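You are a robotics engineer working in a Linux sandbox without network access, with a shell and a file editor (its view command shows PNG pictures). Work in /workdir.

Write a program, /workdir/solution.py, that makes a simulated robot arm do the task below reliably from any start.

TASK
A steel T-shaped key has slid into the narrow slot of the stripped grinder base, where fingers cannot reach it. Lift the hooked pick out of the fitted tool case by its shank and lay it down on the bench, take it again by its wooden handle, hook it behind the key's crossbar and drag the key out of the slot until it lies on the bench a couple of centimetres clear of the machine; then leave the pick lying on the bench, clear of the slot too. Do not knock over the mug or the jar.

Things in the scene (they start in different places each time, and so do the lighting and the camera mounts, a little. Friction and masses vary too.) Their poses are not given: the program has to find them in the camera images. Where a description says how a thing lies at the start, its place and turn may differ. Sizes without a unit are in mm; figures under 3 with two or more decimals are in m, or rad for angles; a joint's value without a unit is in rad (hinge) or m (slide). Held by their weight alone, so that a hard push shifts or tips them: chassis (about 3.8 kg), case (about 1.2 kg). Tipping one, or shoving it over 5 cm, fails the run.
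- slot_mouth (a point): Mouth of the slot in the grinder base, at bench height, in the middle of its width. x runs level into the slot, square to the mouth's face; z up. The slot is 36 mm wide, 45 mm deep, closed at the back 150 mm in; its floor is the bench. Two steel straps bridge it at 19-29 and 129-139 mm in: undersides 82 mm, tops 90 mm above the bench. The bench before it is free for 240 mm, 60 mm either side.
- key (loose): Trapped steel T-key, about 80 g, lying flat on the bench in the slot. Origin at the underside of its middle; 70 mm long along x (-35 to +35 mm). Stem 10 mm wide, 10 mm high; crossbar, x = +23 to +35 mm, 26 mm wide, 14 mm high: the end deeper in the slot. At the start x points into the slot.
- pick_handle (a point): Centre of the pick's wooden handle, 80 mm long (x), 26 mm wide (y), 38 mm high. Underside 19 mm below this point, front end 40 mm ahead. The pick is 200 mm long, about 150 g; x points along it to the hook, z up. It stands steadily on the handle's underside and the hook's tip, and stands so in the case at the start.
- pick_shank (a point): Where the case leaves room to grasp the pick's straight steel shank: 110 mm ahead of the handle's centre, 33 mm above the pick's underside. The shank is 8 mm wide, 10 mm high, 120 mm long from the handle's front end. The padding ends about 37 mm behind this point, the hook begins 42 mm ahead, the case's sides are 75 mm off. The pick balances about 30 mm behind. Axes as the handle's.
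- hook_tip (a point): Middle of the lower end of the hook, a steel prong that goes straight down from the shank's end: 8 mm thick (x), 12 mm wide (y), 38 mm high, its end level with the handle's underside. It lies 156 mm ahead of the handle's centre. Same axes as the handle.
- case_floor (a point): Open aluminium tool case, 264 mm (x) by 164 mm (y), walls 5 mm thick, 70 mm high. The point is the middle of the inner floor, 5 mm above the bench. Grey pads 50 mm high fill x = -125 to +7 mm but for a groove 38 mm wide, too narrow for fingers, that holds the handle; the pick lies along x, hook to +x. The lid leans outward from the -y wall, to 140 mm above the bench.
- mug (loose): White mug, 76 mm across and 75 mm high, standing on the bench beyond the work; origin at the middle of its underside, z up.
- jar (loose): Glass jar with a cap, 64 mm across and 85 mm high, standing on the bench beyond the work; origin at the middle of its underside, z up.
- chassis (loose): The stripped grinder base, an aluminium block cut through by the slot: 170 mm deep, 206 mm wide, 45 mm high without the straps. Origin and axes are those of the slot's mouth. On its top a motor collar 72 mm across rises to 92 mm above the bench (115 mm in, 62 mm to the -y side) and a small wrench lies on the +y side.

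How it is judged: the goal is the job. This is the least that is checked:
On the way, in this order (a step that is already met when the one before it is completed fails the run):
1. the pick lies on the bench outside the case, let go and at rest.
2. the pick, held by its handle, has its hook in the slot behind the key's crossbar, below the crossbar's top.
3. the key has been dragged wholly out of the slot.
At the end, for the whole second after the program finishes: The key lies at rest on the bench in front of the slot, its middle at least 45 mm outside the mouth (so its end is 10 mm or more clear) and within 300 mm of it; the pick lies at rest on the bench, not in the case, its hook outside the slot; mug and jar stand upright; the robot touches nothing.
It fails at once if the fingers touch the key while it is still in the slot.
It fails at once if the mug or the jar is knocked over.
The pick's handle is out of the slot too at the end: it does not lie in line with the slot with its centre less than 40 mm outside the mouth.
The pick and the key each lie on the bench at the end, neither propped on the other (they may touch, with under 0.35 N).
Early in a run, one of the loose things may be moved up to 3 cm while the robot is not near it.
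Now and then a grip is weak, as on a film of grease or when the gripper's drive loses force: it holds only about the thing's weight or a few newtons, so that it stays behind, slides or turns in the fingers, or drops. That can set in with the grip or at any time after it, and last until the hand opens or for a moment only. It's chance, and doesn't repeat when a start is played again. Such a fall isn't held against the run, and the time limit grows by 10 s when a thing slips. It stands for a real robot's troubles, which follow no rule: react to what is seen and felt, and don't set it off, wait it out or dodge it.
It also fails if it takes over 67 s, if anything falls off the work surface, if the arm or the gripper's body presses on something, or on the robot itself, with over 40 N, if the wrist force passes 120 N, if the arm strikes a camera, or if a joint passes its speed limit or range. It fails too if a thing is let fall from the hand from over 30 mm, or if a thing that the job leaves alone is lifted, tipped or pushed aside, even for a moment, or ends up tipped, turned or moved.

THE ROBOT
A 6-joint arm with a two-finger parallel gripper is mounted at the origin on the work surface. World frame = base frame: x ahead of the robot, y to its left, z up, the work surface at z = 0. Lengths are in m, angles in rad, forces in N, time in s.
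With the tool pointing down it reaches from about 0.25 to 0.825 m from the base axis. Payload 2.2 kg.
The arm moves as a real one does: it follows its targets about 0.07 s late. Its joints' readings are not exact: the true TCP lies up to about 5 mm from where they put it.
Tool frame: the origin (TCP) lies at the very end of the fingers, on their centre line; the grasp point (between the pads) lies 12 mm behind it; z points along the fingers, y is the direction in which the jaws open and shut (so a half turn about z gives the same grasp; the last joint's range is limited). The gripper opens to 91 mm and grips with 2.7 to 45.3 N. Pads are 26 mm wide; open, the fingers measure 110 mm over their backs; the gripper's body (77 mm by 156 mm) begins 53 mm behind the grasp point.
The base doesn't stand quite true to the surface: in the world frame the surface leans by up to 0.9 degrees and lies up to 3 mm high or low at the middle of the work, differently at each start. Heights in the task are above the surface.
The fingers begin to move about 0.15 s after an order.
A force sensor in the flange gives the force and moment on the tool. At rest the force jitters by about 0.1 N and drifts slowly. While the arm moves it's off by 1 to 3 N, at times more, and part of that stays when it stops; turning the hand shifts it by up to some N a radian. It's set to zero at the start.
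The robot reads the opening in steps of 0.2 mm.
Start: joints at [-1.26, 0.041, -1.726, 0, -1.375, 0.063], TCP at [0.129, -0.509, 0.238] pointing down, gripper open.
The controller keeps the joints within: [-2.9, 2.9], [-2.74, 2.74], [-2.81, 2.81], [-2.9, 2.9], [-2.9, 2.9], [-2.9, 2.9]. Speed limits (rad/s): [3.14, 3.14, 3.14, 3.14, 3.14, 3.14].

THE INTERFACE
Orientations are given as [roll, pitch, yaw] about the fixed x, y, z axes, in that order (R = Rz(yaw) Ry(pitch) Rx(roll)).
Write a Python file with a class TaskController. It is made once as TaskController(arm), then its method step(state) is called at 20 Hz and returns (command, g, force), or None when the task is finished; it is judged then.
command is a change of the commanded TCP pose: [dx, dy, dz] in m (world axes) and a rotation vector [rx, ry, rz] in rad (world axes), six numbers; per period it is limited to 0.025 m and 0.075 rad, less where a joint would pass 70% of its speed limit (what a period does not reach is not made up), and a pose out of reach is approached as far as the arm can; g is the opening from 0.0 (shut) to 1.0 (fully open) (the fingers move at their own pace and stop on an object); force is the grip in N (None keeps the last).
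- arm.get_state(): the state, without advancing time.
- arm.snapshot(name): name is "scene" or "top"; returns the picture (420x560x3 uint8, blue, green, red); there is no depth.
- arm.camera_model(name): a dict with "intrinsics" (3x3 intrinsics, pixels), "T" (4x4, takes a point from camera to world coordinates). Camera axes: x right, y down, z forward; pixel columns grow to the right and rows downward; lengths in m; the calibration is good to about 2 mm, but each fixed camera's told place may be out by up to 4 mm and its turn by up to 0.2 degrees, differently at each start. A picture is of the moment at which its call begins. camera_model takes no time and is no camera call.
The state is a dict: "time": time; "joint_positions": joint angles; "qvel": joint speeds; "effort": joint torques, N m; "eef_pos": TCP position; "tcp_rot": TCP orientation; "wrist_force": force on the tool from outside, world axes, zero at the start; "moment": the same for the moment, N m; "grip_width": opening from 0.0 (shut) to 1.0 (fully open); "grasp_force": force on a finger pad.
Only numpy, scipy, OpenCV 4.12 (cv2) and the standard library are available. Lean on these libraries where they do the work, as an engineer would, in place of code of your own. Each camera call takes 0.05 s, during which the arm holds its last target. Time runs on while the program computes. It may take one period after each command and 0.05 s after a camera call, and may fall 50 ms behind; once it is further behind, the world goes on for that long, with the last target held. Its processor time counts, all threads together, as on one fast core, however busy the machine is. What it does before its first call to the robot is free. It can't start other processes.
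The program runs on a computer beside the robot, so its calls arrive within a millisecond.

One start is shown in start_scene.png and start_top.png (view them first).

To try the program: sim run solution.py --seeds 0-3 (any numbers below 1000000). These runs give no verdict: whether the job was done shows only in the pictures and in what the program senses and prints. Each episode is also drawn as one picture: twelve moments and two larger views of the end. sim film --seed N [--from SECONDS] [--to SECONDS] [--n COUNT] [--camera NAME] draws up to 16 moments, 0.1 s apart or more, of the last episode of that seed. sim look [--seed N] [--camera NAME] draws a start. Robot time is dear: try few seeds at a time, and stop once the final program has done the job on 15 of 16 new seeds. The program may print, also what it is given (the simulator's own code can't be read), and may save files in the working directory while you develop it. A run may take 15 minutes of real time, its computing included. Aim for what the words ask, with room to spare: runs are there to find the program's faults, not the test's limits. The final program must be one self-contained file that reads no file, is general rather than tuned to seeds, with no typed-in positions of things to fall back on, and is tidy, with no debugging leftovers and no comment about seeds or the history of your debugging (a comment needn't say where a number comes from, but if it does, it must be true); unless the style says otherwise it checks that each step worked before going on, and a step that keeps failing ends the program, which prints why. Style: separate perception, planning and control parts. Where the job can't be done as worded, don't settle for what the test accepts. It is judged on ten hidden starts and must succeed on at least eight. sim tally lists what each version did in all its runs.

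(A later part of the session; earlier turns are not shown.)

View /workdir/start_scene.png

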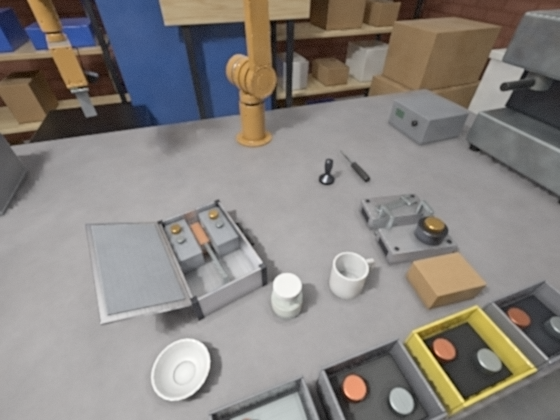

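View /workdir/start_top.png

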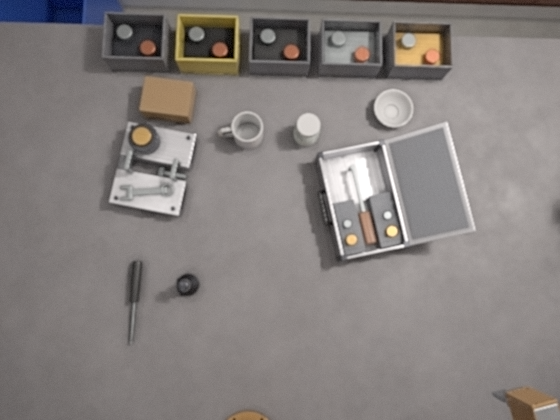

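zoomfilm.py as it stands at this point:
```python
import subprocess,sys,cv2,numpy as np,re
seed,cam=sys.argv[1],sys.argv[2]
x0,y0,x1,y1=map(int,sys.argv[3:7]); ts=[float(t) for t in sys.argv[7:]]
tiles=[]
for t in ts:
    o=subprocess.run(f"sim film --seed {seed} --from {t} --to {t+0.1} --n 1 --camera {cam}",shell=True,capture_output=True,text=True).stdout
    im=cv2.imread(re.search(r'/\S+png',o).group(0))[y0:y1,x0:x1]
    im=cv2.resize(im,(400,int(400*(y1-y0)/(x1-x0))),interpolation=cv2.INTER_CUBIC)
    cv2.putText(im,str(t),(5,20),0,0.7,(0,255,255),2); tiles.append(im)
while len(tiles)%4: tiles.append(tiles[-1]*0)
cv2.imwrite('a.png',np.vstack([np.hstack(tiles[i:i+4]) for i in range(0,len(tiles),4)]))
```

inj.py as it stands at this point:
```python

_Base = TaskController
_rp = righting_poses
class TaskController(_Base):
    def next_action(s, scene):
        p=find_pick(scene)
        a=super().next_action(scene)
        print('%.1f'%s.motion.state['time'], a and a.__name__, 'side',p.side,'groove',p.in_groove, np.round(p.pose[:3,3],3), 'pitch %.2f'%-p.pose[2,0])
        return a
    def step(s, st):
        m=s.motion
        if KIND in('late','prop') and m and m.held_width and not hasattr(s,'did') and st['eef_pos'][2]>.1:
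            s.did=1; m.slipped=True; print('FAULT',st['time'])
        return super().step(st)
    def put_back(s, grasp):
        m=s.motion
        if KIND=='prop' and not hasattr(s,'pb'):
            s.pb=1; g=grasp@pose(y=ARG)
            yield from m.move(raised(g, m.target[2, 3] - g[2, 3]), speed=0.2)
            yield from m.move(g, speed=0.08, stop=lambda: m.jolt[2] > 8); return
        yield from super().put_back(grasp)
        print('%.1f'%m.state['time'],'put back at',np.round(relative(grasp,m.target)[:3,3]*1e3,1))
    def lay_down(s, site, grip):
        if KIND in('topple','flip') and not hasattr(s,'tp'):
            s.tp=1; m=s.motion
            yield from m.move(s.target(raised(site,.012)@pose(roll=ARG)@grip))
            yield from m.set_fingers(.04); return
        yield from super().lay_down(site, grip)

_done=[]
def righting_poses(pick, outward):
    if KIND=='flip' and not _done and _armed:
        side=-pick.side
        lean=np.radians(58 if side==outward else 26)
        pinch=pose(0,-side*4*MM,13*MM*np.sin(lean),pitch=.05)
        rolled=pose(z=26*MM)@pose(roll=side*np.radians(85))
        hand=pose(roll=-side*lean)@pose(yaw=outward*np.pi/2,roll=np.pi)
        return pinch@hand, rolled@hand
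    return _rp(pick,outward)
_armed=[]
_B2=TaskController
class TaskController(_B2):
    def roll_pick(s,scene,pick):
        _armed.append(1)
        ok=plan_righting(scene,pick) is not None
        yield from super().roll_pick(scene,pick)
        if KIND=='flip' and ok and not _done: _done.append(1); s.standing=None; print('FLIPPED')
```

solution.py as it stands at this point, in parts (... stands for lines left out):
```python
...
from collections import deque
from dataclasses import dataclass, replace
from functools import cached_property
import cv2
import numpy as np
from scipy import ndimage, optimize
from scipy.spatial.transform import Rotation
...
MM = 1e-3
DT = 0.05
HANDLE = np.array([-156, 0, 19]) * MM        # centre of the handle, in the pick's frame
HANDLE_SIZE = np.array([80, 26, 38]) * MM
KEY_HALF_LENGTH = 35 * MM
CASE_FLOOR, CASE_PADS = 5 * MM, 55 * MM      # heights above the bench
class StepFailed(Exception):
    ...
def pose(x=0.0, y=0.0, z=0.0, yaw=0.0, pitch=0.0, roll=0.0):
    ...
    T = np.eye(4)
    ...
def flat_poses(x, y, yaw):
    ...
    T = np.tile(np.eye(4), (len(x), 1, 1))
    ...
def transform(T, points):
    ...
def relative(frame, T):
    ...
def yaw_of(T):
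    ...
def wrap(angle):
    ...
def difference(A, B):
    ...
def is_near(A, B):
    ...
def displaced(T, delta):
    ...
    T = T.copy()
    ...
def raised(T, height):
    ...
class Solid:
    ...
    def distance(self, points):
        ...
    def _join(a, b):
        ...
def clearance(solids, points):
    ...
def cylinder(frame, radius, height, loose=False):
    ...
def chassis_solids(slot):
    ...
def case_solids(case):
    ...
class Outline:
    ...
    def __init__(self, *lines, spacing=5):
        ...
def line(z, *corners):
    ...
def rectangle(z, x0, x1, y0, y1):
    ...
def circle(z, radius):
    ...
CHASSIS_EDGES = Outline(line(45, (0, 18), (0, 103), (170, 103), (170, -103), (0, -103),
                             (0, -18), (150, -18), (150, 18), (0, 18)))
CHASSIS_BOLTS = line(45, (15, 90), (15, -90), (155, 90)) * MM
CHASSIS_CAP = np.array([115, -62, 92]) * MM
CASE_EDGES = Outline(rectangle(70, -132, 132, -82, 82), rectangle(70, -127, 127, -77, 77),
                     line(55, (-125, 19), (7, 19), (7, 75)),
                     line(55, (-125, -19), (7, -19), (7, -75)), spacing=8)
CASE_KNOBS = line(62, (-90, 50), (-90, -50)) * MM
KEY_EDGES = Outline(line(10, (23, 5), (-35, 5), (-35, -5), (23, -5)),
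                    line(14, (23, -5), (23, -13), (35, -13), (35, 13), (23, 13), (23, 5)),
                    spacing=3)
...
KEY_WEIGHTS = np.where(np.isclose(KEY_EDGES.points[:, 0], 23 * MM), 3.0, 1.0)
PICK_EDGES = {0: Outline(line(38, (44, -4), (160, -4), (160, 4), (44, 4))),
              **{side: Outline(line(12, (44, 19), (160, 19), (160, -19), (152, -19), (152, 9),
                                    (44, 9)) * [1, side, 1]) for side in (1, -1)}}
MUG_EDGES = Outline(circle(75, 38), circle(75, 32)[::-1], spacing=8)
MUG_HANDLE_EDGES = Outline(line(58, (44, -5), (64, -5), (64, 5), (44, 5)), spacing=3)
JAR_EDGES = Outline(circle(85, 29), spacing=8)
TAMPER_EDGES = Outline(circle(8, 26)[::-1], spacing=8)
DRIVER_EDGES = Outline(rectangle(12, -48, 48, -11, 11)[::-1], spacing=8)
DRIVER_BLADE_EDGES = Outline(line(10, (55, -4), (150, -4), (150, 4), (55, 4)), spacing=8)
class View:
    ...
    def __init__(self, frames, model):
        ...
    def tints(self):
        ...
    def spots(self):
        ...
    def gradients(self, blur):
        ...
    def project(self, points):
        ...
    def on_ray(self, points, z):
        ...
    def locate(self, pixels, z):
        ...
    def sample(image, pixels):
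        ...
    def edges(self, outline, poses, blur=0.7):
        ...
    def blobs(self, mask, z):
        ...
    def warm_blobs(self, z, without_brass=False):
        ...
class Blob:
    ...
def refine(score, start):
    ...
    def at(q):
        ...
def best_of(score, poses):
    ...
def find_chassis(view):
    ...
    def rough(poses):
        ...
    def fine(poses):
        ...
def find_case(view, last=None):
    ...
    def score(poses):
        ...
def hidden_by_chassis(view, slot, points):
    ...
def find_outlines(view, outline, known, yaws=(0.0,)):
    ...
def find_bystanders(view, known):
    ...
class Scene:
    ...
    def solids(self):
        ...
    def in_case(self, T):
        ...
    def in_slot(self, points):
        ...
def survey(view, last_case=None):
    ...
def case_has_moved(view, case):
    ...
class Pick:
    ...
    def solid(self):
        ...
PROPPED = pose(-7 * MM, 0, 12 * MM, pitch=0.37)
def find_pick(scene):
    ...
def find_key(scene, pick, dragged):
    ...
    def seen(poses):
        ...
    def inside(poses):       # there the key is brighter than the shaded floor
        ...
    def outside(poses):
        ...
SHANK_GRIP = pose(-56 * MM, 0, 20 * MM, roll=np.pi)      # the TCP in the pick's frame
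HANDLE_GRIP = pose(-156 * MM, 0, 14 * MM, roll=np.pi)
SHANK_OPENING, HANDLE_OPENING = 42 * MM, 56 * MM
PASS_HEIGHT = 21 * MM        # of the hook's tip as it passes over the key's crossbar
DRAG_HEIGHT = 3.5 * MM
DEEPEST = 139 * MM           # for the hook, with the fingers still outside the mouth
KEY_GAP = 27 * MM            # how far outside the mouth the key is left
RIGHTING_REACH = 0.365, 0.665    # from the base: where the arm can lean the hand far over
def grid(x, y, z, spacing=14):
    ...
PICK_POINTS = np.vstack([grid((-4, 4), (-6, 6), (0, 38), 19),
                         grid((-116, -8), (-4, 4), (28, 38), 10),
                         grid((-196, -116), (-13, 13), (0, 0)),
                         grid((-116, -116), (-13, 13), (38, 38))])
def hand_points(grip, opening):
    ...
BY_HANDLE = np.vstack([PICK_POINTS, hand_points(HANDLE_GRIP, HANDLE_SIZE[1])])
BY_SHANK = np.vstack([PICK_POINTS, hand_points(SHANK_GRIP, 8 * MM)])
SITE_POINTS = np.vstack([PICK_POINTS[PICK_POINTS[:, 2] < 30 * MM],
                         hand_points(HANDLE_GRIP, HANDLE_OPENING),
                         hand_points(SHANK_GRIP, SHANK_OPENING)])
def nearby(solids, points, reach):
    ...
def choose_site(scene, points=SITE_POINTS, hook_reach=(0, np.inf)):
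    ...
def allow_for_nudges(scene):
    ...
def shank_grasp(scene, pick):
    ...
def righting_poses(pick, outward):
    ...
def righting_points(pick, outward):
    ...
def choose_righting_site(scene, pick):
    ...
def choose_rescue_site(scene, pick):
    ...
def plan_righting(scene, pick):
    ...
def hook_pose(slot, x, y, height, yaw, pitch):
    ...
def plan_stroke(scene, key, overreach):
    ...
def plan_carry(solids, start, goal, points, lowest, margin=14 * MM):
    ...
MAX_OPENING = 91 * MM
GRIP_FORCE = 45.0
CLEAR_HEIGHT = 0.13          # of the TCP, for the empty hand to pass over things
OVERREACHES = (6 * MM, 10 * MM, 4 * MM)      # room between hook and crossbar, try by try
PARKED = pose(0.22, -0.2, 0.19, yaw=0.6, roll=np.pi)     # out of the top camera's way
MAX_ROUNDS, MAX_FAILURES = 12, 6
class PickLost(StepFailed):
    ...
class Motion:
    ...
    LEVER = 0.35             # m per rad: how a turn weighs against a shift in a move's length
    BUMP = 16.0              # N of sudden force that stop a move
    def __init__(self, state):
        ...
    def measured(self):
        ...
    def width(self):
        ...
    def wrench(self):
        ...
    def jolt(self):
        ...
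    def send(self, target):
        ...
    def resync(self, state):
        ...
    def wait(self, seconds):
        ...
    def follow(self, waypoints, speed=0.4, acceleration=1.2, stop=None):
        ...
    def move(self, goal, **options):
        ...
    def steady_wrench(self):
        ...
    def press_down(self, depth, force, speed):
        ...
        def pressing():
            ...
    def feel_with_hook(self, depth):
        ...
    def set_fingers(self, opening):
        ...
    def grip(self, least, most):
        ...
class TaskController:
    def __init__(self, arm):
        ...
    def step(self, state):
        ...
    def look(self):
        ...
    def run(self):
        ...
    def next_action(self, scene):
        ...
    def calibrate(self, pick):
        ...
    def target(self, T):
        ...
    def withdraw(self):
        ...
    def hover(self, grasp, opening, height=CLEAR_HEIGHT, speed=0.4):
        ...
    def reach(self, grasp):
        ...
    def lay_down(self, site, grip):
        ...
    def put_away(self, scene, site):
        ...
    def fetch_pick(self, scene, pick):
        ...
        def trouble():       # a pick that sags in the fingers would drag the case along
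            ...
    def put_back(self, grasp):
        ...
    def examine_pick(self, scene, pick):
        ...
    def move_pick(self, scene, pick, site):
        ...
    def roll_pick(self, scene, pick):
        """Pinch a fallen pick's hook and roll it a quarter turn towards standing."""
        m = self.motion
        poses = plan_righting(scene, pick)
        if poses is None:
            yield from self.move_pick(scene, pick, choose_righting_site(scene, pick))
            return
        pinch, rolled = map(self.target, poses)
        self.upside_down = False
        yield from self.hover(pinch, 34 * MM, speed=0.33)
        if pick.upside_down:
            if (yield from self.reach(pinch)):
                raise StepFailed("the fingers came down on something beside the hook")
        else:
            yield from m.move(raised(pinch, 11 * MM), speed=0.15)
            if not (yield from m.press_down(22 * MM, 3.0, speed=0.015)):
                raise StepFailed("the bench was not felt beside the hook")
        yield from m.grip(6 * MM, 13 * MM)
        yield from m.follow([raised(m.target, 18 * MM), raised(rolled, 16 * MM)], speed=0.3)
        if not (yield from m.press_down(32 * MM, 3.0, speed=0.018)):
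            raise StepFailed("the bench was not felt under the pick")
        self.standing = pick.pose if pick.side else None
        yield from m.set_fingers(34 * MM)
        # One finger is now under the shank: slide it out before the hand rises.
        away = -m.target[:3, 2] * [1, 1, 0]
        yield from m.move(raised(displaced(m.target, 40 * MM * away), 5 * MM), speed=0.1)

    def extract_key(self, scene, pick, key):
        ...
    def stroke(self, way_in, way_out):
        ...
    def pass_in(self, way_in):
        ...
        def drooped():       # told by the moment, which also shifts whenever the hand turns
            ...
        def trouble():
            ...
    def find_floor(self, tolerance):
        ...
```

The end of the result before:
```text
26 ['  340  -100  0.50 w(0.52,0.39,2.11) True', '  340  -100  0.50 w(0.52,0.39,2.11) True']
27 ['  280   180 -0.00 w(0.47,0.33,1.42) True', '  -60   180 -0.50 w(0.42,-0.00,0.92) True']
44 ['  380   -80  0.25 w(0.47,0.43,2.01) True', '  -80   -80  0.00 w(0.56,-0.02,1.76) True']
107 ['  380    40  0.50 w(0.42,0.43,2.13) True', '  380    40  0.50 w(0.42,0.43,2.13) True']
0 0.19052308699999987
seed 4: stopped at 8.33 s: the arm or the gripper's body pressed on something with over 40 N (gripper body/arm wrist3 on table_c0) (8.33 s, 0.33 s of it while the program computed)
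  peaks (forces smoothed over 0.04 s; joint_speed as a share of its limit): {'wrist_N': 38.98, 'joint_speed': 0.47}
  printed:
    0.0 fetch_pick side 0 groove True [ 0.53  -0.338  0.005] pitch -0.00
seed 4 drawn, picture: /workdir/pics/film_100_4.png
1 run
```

```bash
cd /workdir && mk(){ (cat solution.py; echo "KIND,ARG='$1',$2"; cat inj.py) > devf.py; }
mk flip 0.7; sim run devf.py --seeds 4
```

```text
seed 4: stopped at 87.00 s: out of time (87.0 s, 3.74 s of it while the program computed)
  peaks (forces smoothed over 0.04 s; joint_speed as a share of its limit): {'wrist_N': 14.81, 'joint_speed': 0.54}
  printed:
    0.0 fetch_pick side 0 groove True [ 0.53  -0.338  0.005] pitch -0.00
    The key's middle is 53 mm inside the mouth.
    11.1 roll_pick side -1 groove False [0.485 0.198 0.   ] pitch -0.00
    The key's middle is 54 mm inside the mouth.
    20.2 roll_pick side -1 groove False [0.439 0.145 0.   ] pitch -0.00
    The key's middle is 53 mm inside the mouth.
    30.1 roll_pick side -1 groove False [0.487 0.024 0.   ] pitch -0.00
    At 35.0 s: the pick slipped out of the fingers.
    The key's middle is 53 mm inside the mouth.
    37.7 roll_pick side -1 groove False [0.481 0.024 0.   ] pitch -0.00
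    FLIPPED
    The key's middle is 54 mm inside the mouth.
    50.1 examine_pick side 0 groove False [0.479 0.026 0.   ] pitch -0.00
    The pick lies upside down.
    The key's middle is 53 mm inside the mouth.
    64.9 roll_pick side 1 groove False [0.477 0.029 0.   ] pitch -0.00
    The key's middle is 53 mm inside the mouth.
    76.8 examine_pick side 0 groove False [ 0.337 -0.084  0.   ] pitch -0.00
seed 4 drawn, picture: /workdir/pics/film_101_4.png
1 run
```

```bash
cd /workdir && python3 zoomfilm.py 4 scene 180 100 460 310 58 60 62 64.8 68 70 71.5 72.5 73.3 74 74.6 75.2 76.7 13.5 16 20
```

View /workdir/a.png

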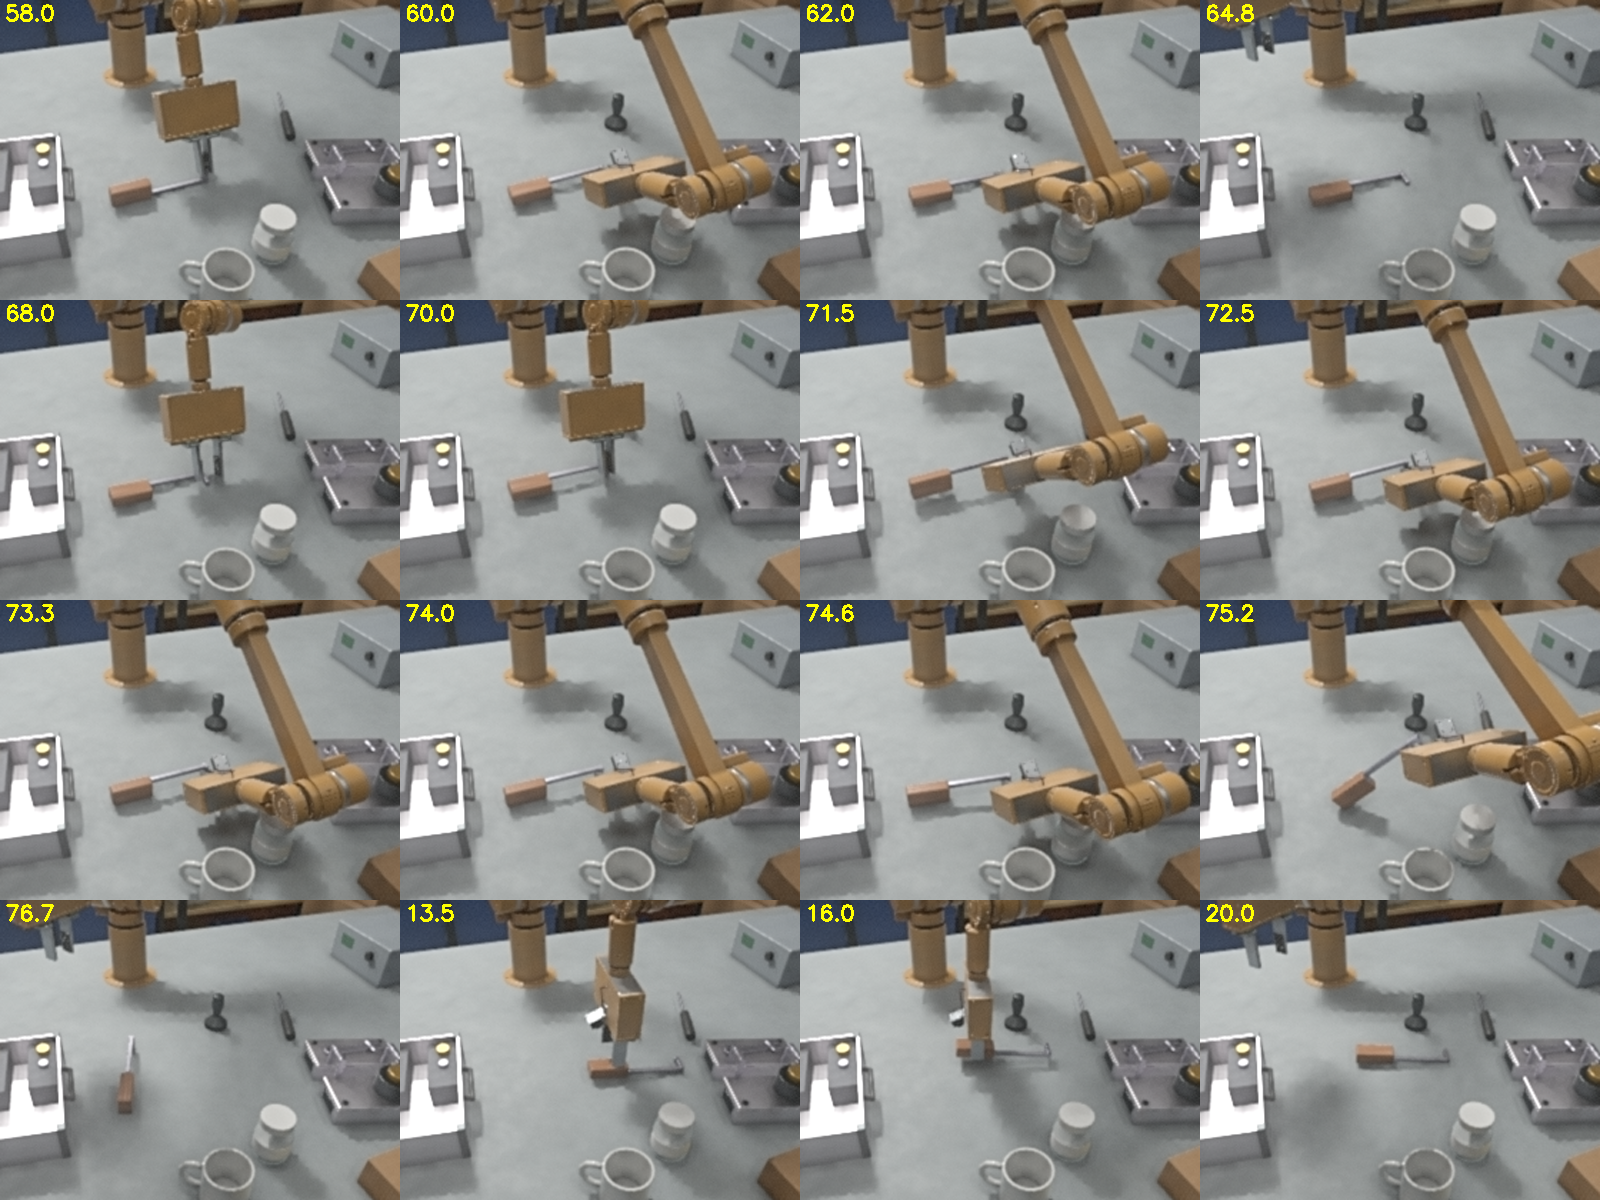

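```bash
cd /workdir && python3 zoomfilm.py 4 top 230 200 370 305 72.4 72.9 73.3 73.6 73.9 74.1 74.3 74.6; cp a.png b.png; python3 zoomfilm.py 4 scene 250 190 370 260 72.4 72.9 73.3 73.6 73.9 74.1 74.3 74.6; python3 -c "
import cv2,numpy as np
cv2.imwrite('a.png',np.vstack([cv2.imread('b.png'),cv2.imread('a.png')]))"
```

View /workdir/a.png

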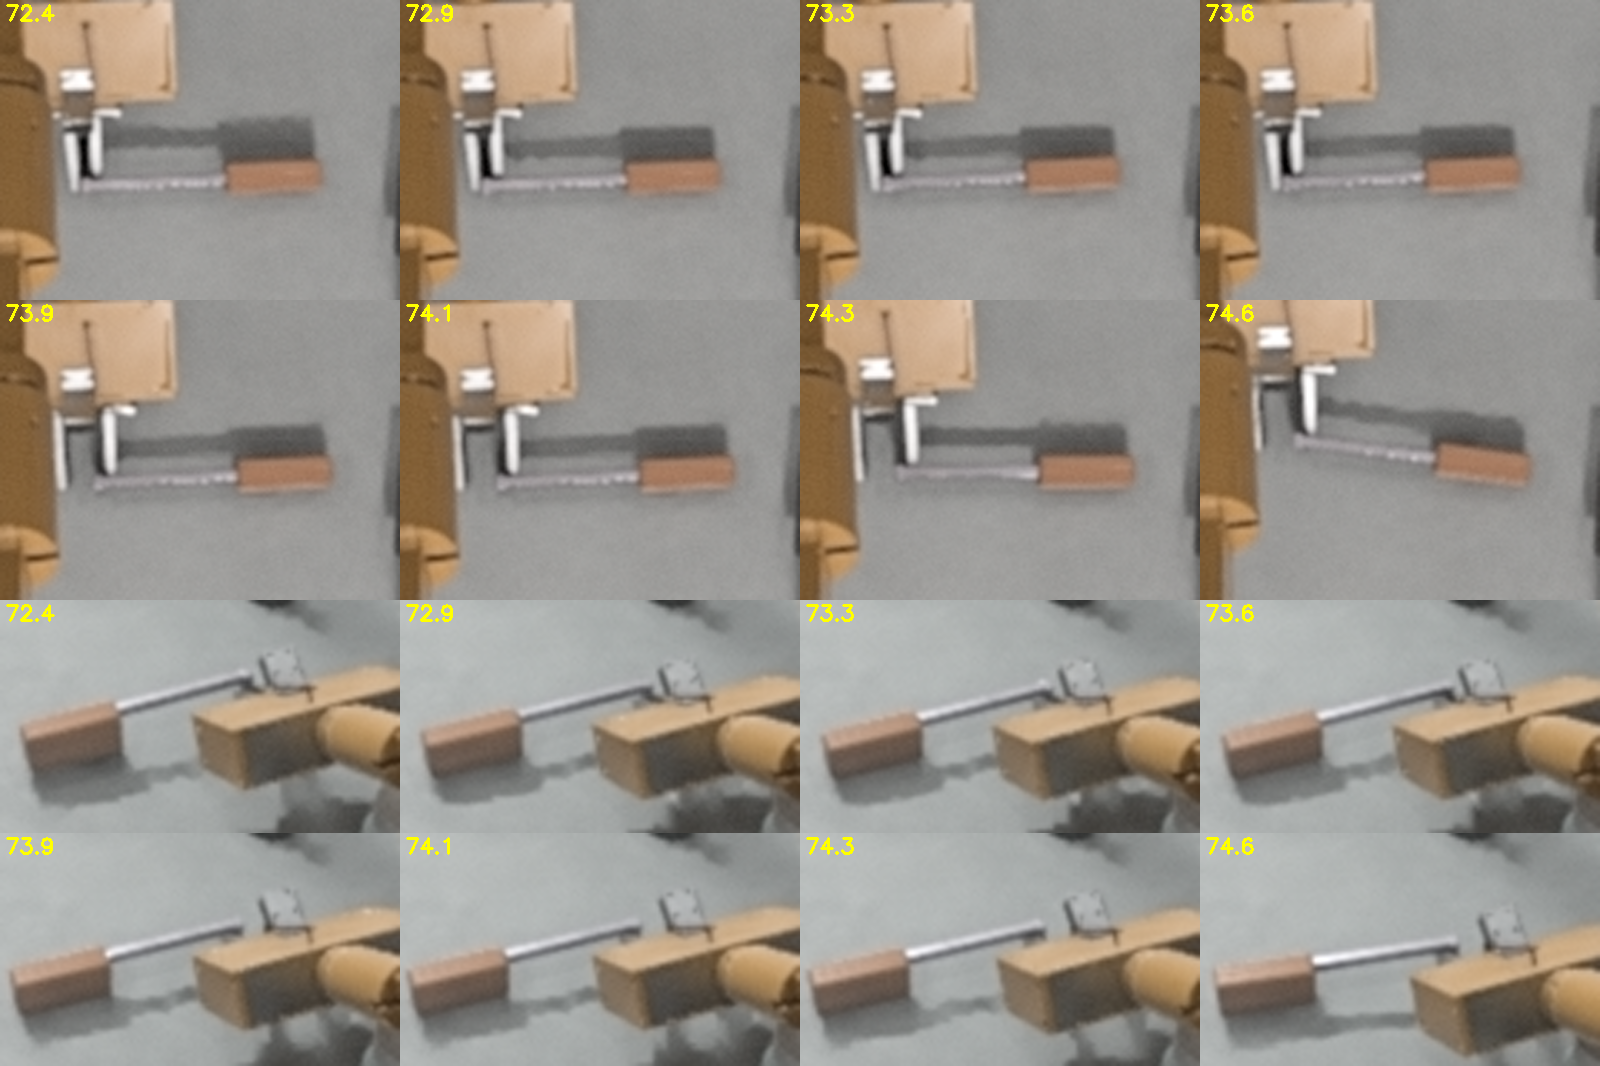

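```bash
cd /workdir && python3 - <<'E'
s=open('solution.py').read()
def rep(a,b):
    global s
    assert s.count(a)==1,a
    s=s.replace(a,b)
rep('''                raise StepFailed("the bench was not felt beside the hook")
''','''                raise StepFailed("the bench was not felt beside the hook")
            # A shallow pinch, so that the shank will not rest on a finger after the roll.
            yield from m.move(m.target @ pose(z=-3 * MM))
''')
open('solution.py','w').write(s)
E
mk(){ (cat solution.py; echo "KIND,ARG='$1',$2"; cat inj.py) > devf.py; }
mk topple -0.7; sim run devf.py --seeds 4,9;  mk topple 0.7; sim run devf.py --seeds 7
```

```text
seed 4: ran (38.49 s, 1.64 s of it while the program computed)
  peaks (forces smoothed over 0.04 s; joint_speed as a share of its limit): {'wrist_N': 12.0, 'joint_speed': 0.71}
  printed:
    0.0 fetch_pick side 0 groove True [ 0.53  -0.338  0.005] pitch -0.00
    The key's middle is 53 mm inside the mouth.
    11.0 examine_pick side 0 groove False [0.464 0.206 0.   ] pitch -0.00
    The key's middle is 54 mm inside the mouth.
    19.7 extract_key side 0 groove False [0.481 0.217 0.   ] pitch -0.00
    The key's middle is 65 mm outside the mouth.
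    36.7 None side 0 groove False [0.48  0.215 0.   ] pitch -0.00
    Done: the key is out of the slot and the pick lies on the bench.
seed 9: ran (38.76 s, 1.61 s of it while the program computed)
  peaks (forces smoothed over 0.04 s; joint_speed as a share of its limit): {'wrist_N': 10.52, 'joint_speed': 0.7}
  printed:
    0.0 fetch_pick side 0 groove True [ 0.621 -0.346  0.005] pitch -0.00
    The key's middle is 55 mm inside the mouth.
    11.2 examine_pick side 0 groove False [0.546 0.087 0.   ] pitch -0.00
    The key's middle is 55 mm inside the mouth.
    19.5 extract_key side 0 groove False [0.539 0.09  0.   ] pitch -0.00
    The key's middle is 59 mm outside the mouth.
    37.0 None side 0 groove False [0.535 0.089 0.   ] pitch -0.00
    Done: the key is out of the slot and the pick lies on the bench.
seed 4 drawn, picture: /workdir/pics/film_103_4.png
seed 9 drawn, picture: /workdir/pics/film_103_9.png
2 run
seed 7: ran (42.25 s, 1.7 s of it while the program computed)
  peaks (forces smoothed over 0.04 s; joint_speed as a share of its limit): {'wrist_N': 12.28, 'joint_speed': 0.62}
  printed:
    0.0 fetch_pick side 0 groove True [ 0.529 -0.414  0.005] pitch -0.00
    The key's middle is 48 mm inside the mouth.
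    11.2 roll_pick side -1 groove False [0.464 0.149 0.   ] pitch -0.00
    The key's middle is 48 mm inside the mouth.
    23.4 extract_key side 0 groove False [0.477 0.15  0.   ] pitch -0.00
    The key's middle is 61 mm outside the mouth.
    40.4 None side 0 groove False [0.514 0.181 0.   ] pitch -0.00
    Done: the key is out of the slot and the pick lies on the bench.
seed 7 drawn, picture: /workdir/pics/film_104_7.png
1 run
```

```bash
cd /workdir && sed -i 's/yield from m.move(s.target(raised(site,.012)@pose(roll=ARG)@grip))/yield from m.move(s.target(raised(site,.018)@pose(roll=ARG)@grip),speed=.15); yield from m.wait(.2)/' inj.py; mk(){ (cat solution.py; echo "KIND,ARG='$1',$2"; cat inj.py) > devf.py; }
mk topple -0.85; sim run devf.py --seeds 4
```

```text
seed 4: ran (40.01 s, 1.76 s of it while the program computed)
  peaks (forces smoothed over 0.04 s; joint_speed as a share of its limit): {'wrist_N': 12.38, 'joint_speed': 0.48}
  printed:
    0.0 fetch_pick side 0 groove True [ 0.53  -0.338  0.005] pitch -0.00
    The key's middle is 53 mm inside the mouth.
    12.4 examine_pick side 0 groove False [0.434 0.211 0.   ] pitch -0.00
    The key's middle is 53 mm inside the mouth.
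    21.1 extract_key side 0 groove False [0.483 0.217 0.   ] pitch -0.00
    The key's middle is 64 mm outside the mouth.
    38.1 None side 0 groove False [0.48  0.216 0.   ] pitch -0.00
    Done: the key is out of the slot and the pick lies on the bench.
seed 4 drawn, picture: /workdir/pics/film_105_4.png
1 run
```

```bash
cd /workdir && mk(){ (cat solution.py; echo "KIND,ARG='$1',$2"; cat inj.py) > devf.py; }
mk prop 0; sim run devf.py --seeds 107
```

```text
seed 107: stopped at 67.00 s: out of time (67.0 s, 2.26 s of it while the program computed)
  peaks (forces smoothed over 0.04 s; joint_speed as a share of its limit): {'wrist_N': 28.65, 'joint_speed': 0.72}
  printed:
    0.0 fetch_pick side 0 groove True [ 0.482 -0.244  0.005] pitch -0.00
    FAULT 4.7583
    At 5.5 s: the grip on the shank gave way, so the pick was put back.
    7.4 move_pick side -1 groove False [ 0.475 -0.253  0.011] pitch 0.36
    The key's middle is 51 mm inside the mouth.
    22.1 roll_pick side 1 groove False [0.422 0.434 0.   ] pitch -0.00
    The key's middle is 51 mm inside the mouth.
    36.5 examine_pick side 0 groove False [0.362 0.287 0.   ] pitch -0.00
    The key's middle is 51 mm inside the mouth.
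    48.6 extract_key side 0 groove False [0.326 0.065 0.   ] pitch -0.00
seed 107 drawn, picture: /workdir/pics/film_106_107.png
1 run
```

```bash
cd /workdir && python3 zoomfilm.py 107 top 30 170 230 330 22 27 28.5 29.5 30.2 31 32 32.6 33.1 33.6 34.2 36.4; cp a.png b.png; python3 zoomfilm.py 107 scene 330 110 510 230 27 28.5 29.5 30.2 31 32 33.1 33.9; python3 -c "
import cv2,numpy as np
cv2.imwrite('a.png',np.vstack([cv2.imread('b.png'),cv2.imread('a.png')]))"
```

View /workdir/a.png

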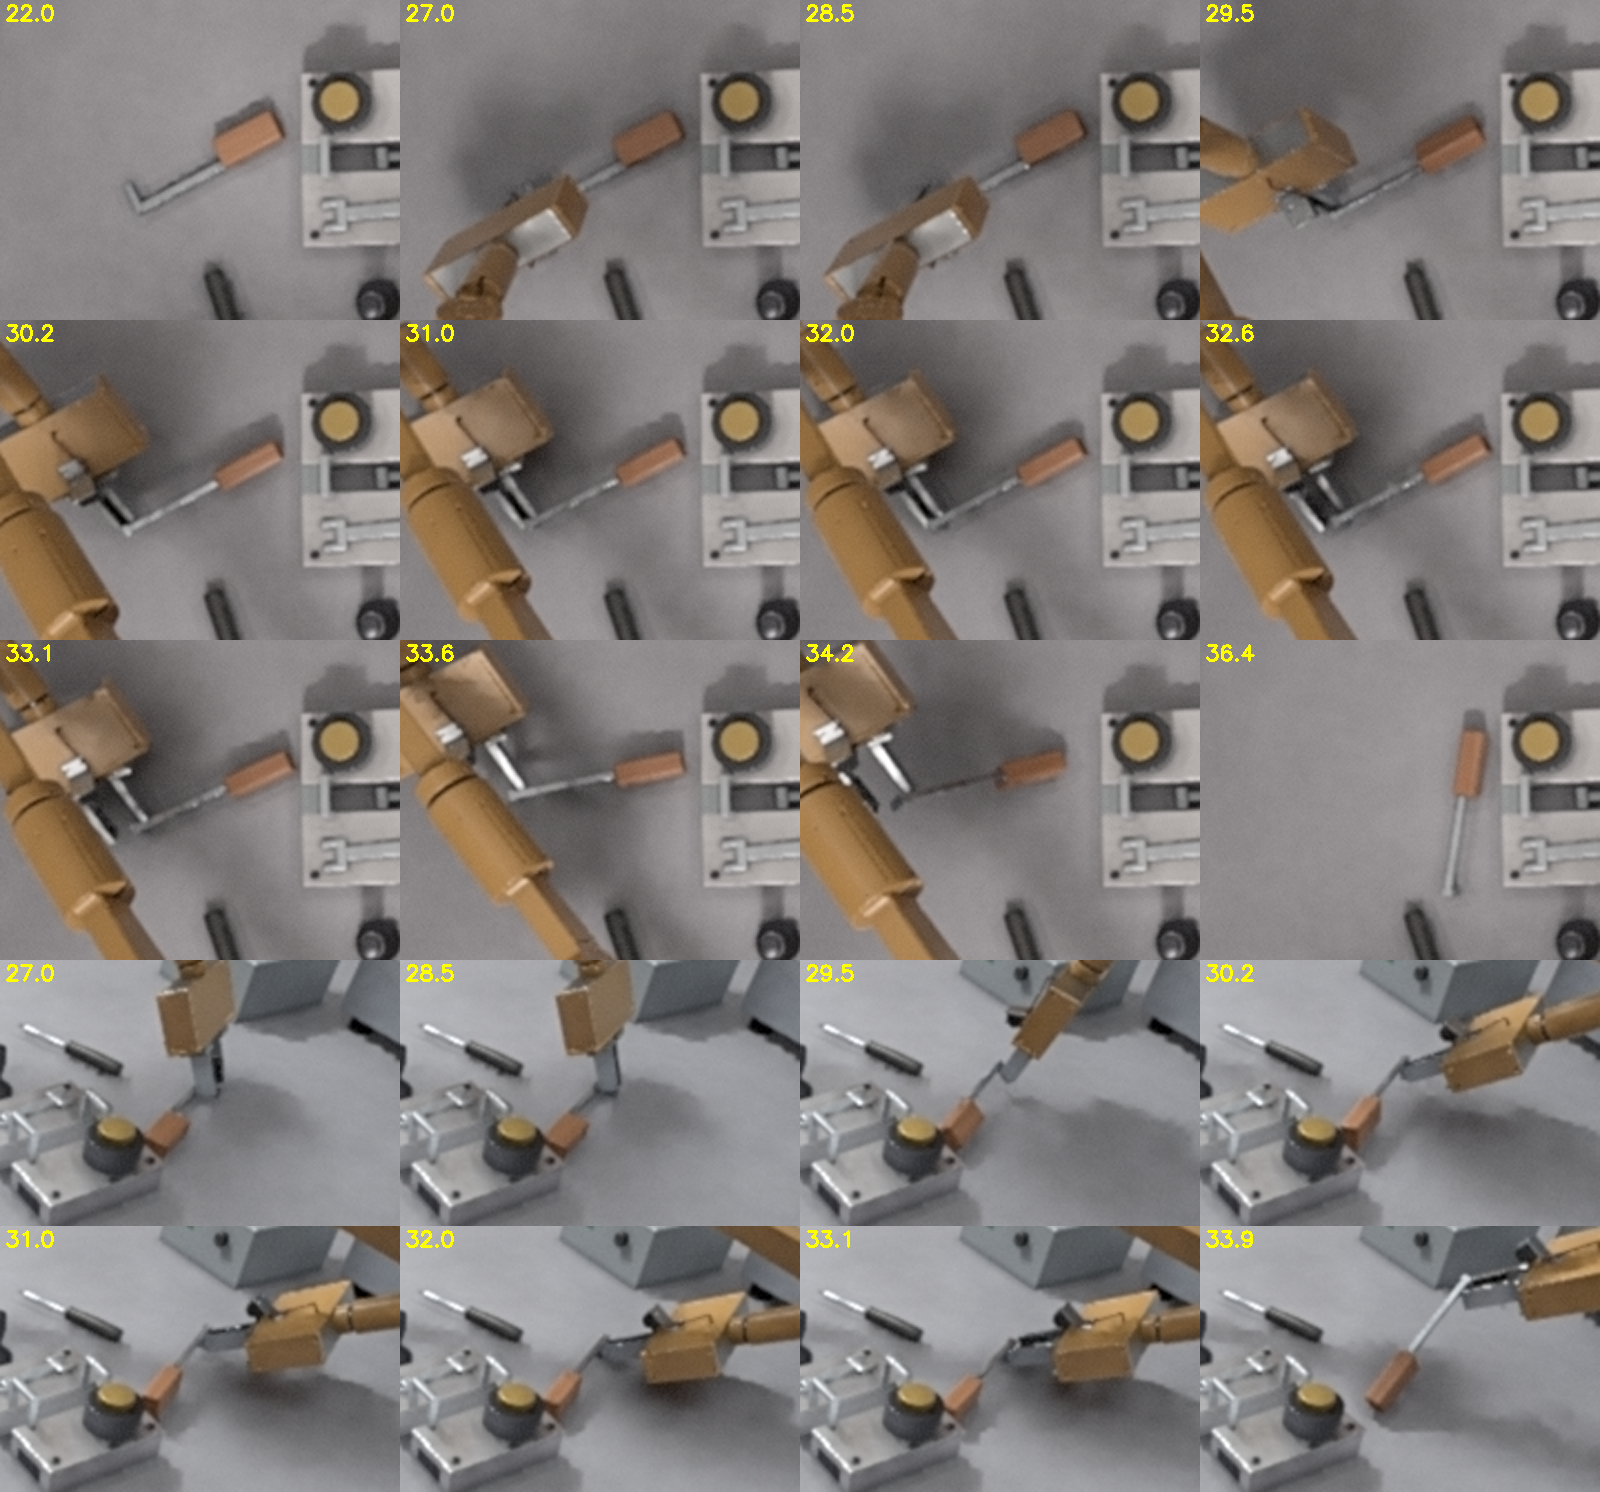

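```bash
cd /workdir && python3 - <<'E'
s=open('solution.py').read()
def rep(a,b):
    global s
    assert s.count(a)==1,a
    s=s.replace(a,b)
rep('''        # One finger is now under the shank: slide it out before the hand rises.
''','''        # One finger is now under the shank: sink it to the bench and slide it out.
        yield from m.press_down(20 * MM, 3.0, speed=0.018)
''')
rep("40 * MM * away), 5 * MM), speed=0.1)","40 * MM * away), 3 * MM), speed=0.1)")
open('solution.py','w').write(s)
E
cat >> inj.py <<'E'

_B3=TaskController
class TaskController(_B3):
    def next_action(s,scene):
        a=super().next_action(scene)
        return None if getattr(s,'rolled',0) and a and a.__name__!='roll_pick' else a
    def roll_pick(s,scene,pick):
        s.rolled=1
        m=s.motion; pd=m.press_down
        def p(*a,**k):
            r=yield from pd(*a,**k); print('  %.1f press'%m.state['time'],r,np.round(m.measured[2,3]*1e3,1),np.round(m.wrench,2)); return r
        m.press_down=p
        yield from super().roll_pick(scene,pick)
        m.press_down=pd
E
mk(){ (cat solution.py; echo "KIND,ARG='$1',$2"; cat inj.py) > devf.py; }
mk prop 0; sim run devf.py --seeds 107
```

```text
seed 107: ran (50.18 s, 2.18 s of it while the program computed)
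  peaks (forces smoothed over 0.04 s; joint_speed as a share of its limit): {'wrist_N': 15.0, 'joint_speed': 0.72}
  printed:
    0.0 fetch_pick side 0 groove True [ 0.482 -0.244  0.005] pitch -0.00
    FAULT 4.7583
    At 5.5 s: the grip on the shank gave way, so the pick was put back.
    7.4 move_pick side -1 groove False [ 0.475 -0.253  0.011] pitch 0.36
    The key's middle is 51 mm inside the mouth.
    22.1 roll_pick side 1 groove False [0.422 0.434 0.   ] pitch -0.00
      27.9 press True 1.9 [ 0.52  5.84  1.01 -0.07  0.18 -0.12]
    At 29.3 s: the pick slipped out of the fingers.
    The key's middle is 51 mm inside the mouth.
    32.5 roll_pick side 1 groove False [0.408 0.422 0.   ] pitch -0.00
      38.2 press True 2.1 [ 0.18  6.44  1.58 -0.08  0.23 -0.11]
      38.2 press True 2.1 [ 0.18  6.44  1.58 -0.08  0.23 -0.11]
      42.6 press True 10.4 [ 0.11  4.91 -2.55  0.06 -0.45  0.09]
      42.6 press True 10.4 [ 0.11  4.91 -2.55  0.06 -0.45  0.09]
      44.7 press True 8.7 [-0.12  5.29 -3.14  0.18 -0.45  0.04]
      44.7 press True 8.7 [-0.12  5.29 -3.14  0.18 -0.45  0.04]
    The key's middle is 51 mm inside the mouth.
    48.3 extract_key side 0 groove False [0.407 0.404 0.   ] pitch -0.00
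    Done: the key is out of the slot and the pick lies on the bench.
seed 107 drawn, picture: /workdir/pics/film_107_107.png
1 run
```

```bash
cd /workdir && sed -i 's/yield from m.move(m.target @ pose(z=-3 \* MM))/yield from m.move(m.target @ pose(z=-1.5 * MM))/' solution.py; mk(){ (cat solution.py; echo "KIND,ARG='$1',$2"; cat inj.py) > devf.py; }
mk prop 0; sim run devf.py --seeds 107; mk prop 0.012; sim run devf.py --seeds 103
```

```text
seed 107: ran (40.16 s, 1.71 s of it while the program computed)
  peaks (forces smoothed over 0.04 s; joint_speed as a share of its limit): {'wrist_N': 11.82, 'joint_speed': 0.72}
  printed:
    0.0 fetch_pick side 0 groove True [ 0.482 -0.244  0.005] pitch -0.00
    FAULT 4.7667
    At 5.5 s: the grip on the shank gave way, so the pick was put back.
    7.4 move_pick side -1 groove False [ 0.475 -0.253  0.011] pitch 0.36
    The key's middle is 51 mm inside the mouth.
    22.1 roll_pick side 1 groove False [0.421 0.433 0.   ] pitch -0.00
      27.9 press True 1.8 [ 1.62  5.54  2.34 -0.02 -0.06 -0.15]
      32.5 press True 10.6 [ 0.13  5.04 -2.47  0.02 -0.49  0.05]
      34.6 press True 8.8 [-0.54  5.64 -2.73  0.12 -0.47  0.05]
    The key's middle is 51 mm inside the mouth.
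    38.3 extract_key side 0 groove False [0.421 0.414 0.   ] pitch -0.00
    Done: the key is out of the slot and the pick lies on the bench.
seed 107 drawn, picture: /workdir/pics/film_108_107.png
1 run
seed 103: ran (37.83 s, 1.63 s of it while the program computed)
  peaks (forces smoothed over 0.04 s; joint_speed as a share of its limit): {'wrist_N': 15.24, 'joint_speed': 0.55}
  printed:
    0.0 fetch_pick side 0 groove True [ 0.575 -0.295  0.005] pitch -0.00
    FAULT 4.4667
    At 5.2 s: the grip on the shank gave way, so the pick was put back.
    7.4 move_pick side 1 groove False [ 0.567 -0.315  0.011] pitch 0.36
    The key's middle is 57 mm inside the mouth.
    22.4 roll_pick side 1 groove False [0.519 0.061 0.   ] pitch -0.00
      27.4 press True 1.5 [-2.48  3.18  0.44 -0.    0.36  0.08]
      30.9 press True 20.4 [-3.45  3.34 -1.79  0.47 -0.65 -0.2 ]
      33.1 press True 8.3 [-3.53  3.39 -1.17  0.35 -0.44 -0.18]
    The key's middle is 57 mm inside the mouth.
    36.0 extract_key side 0 groove False [0.52  0.051 0.   ] pitch -0.00
    Done: the key is out of the slot and the pick lies on the bench.
seed 103 drawn, picture: /workdir/pics/film_109_103.png
1 run
```

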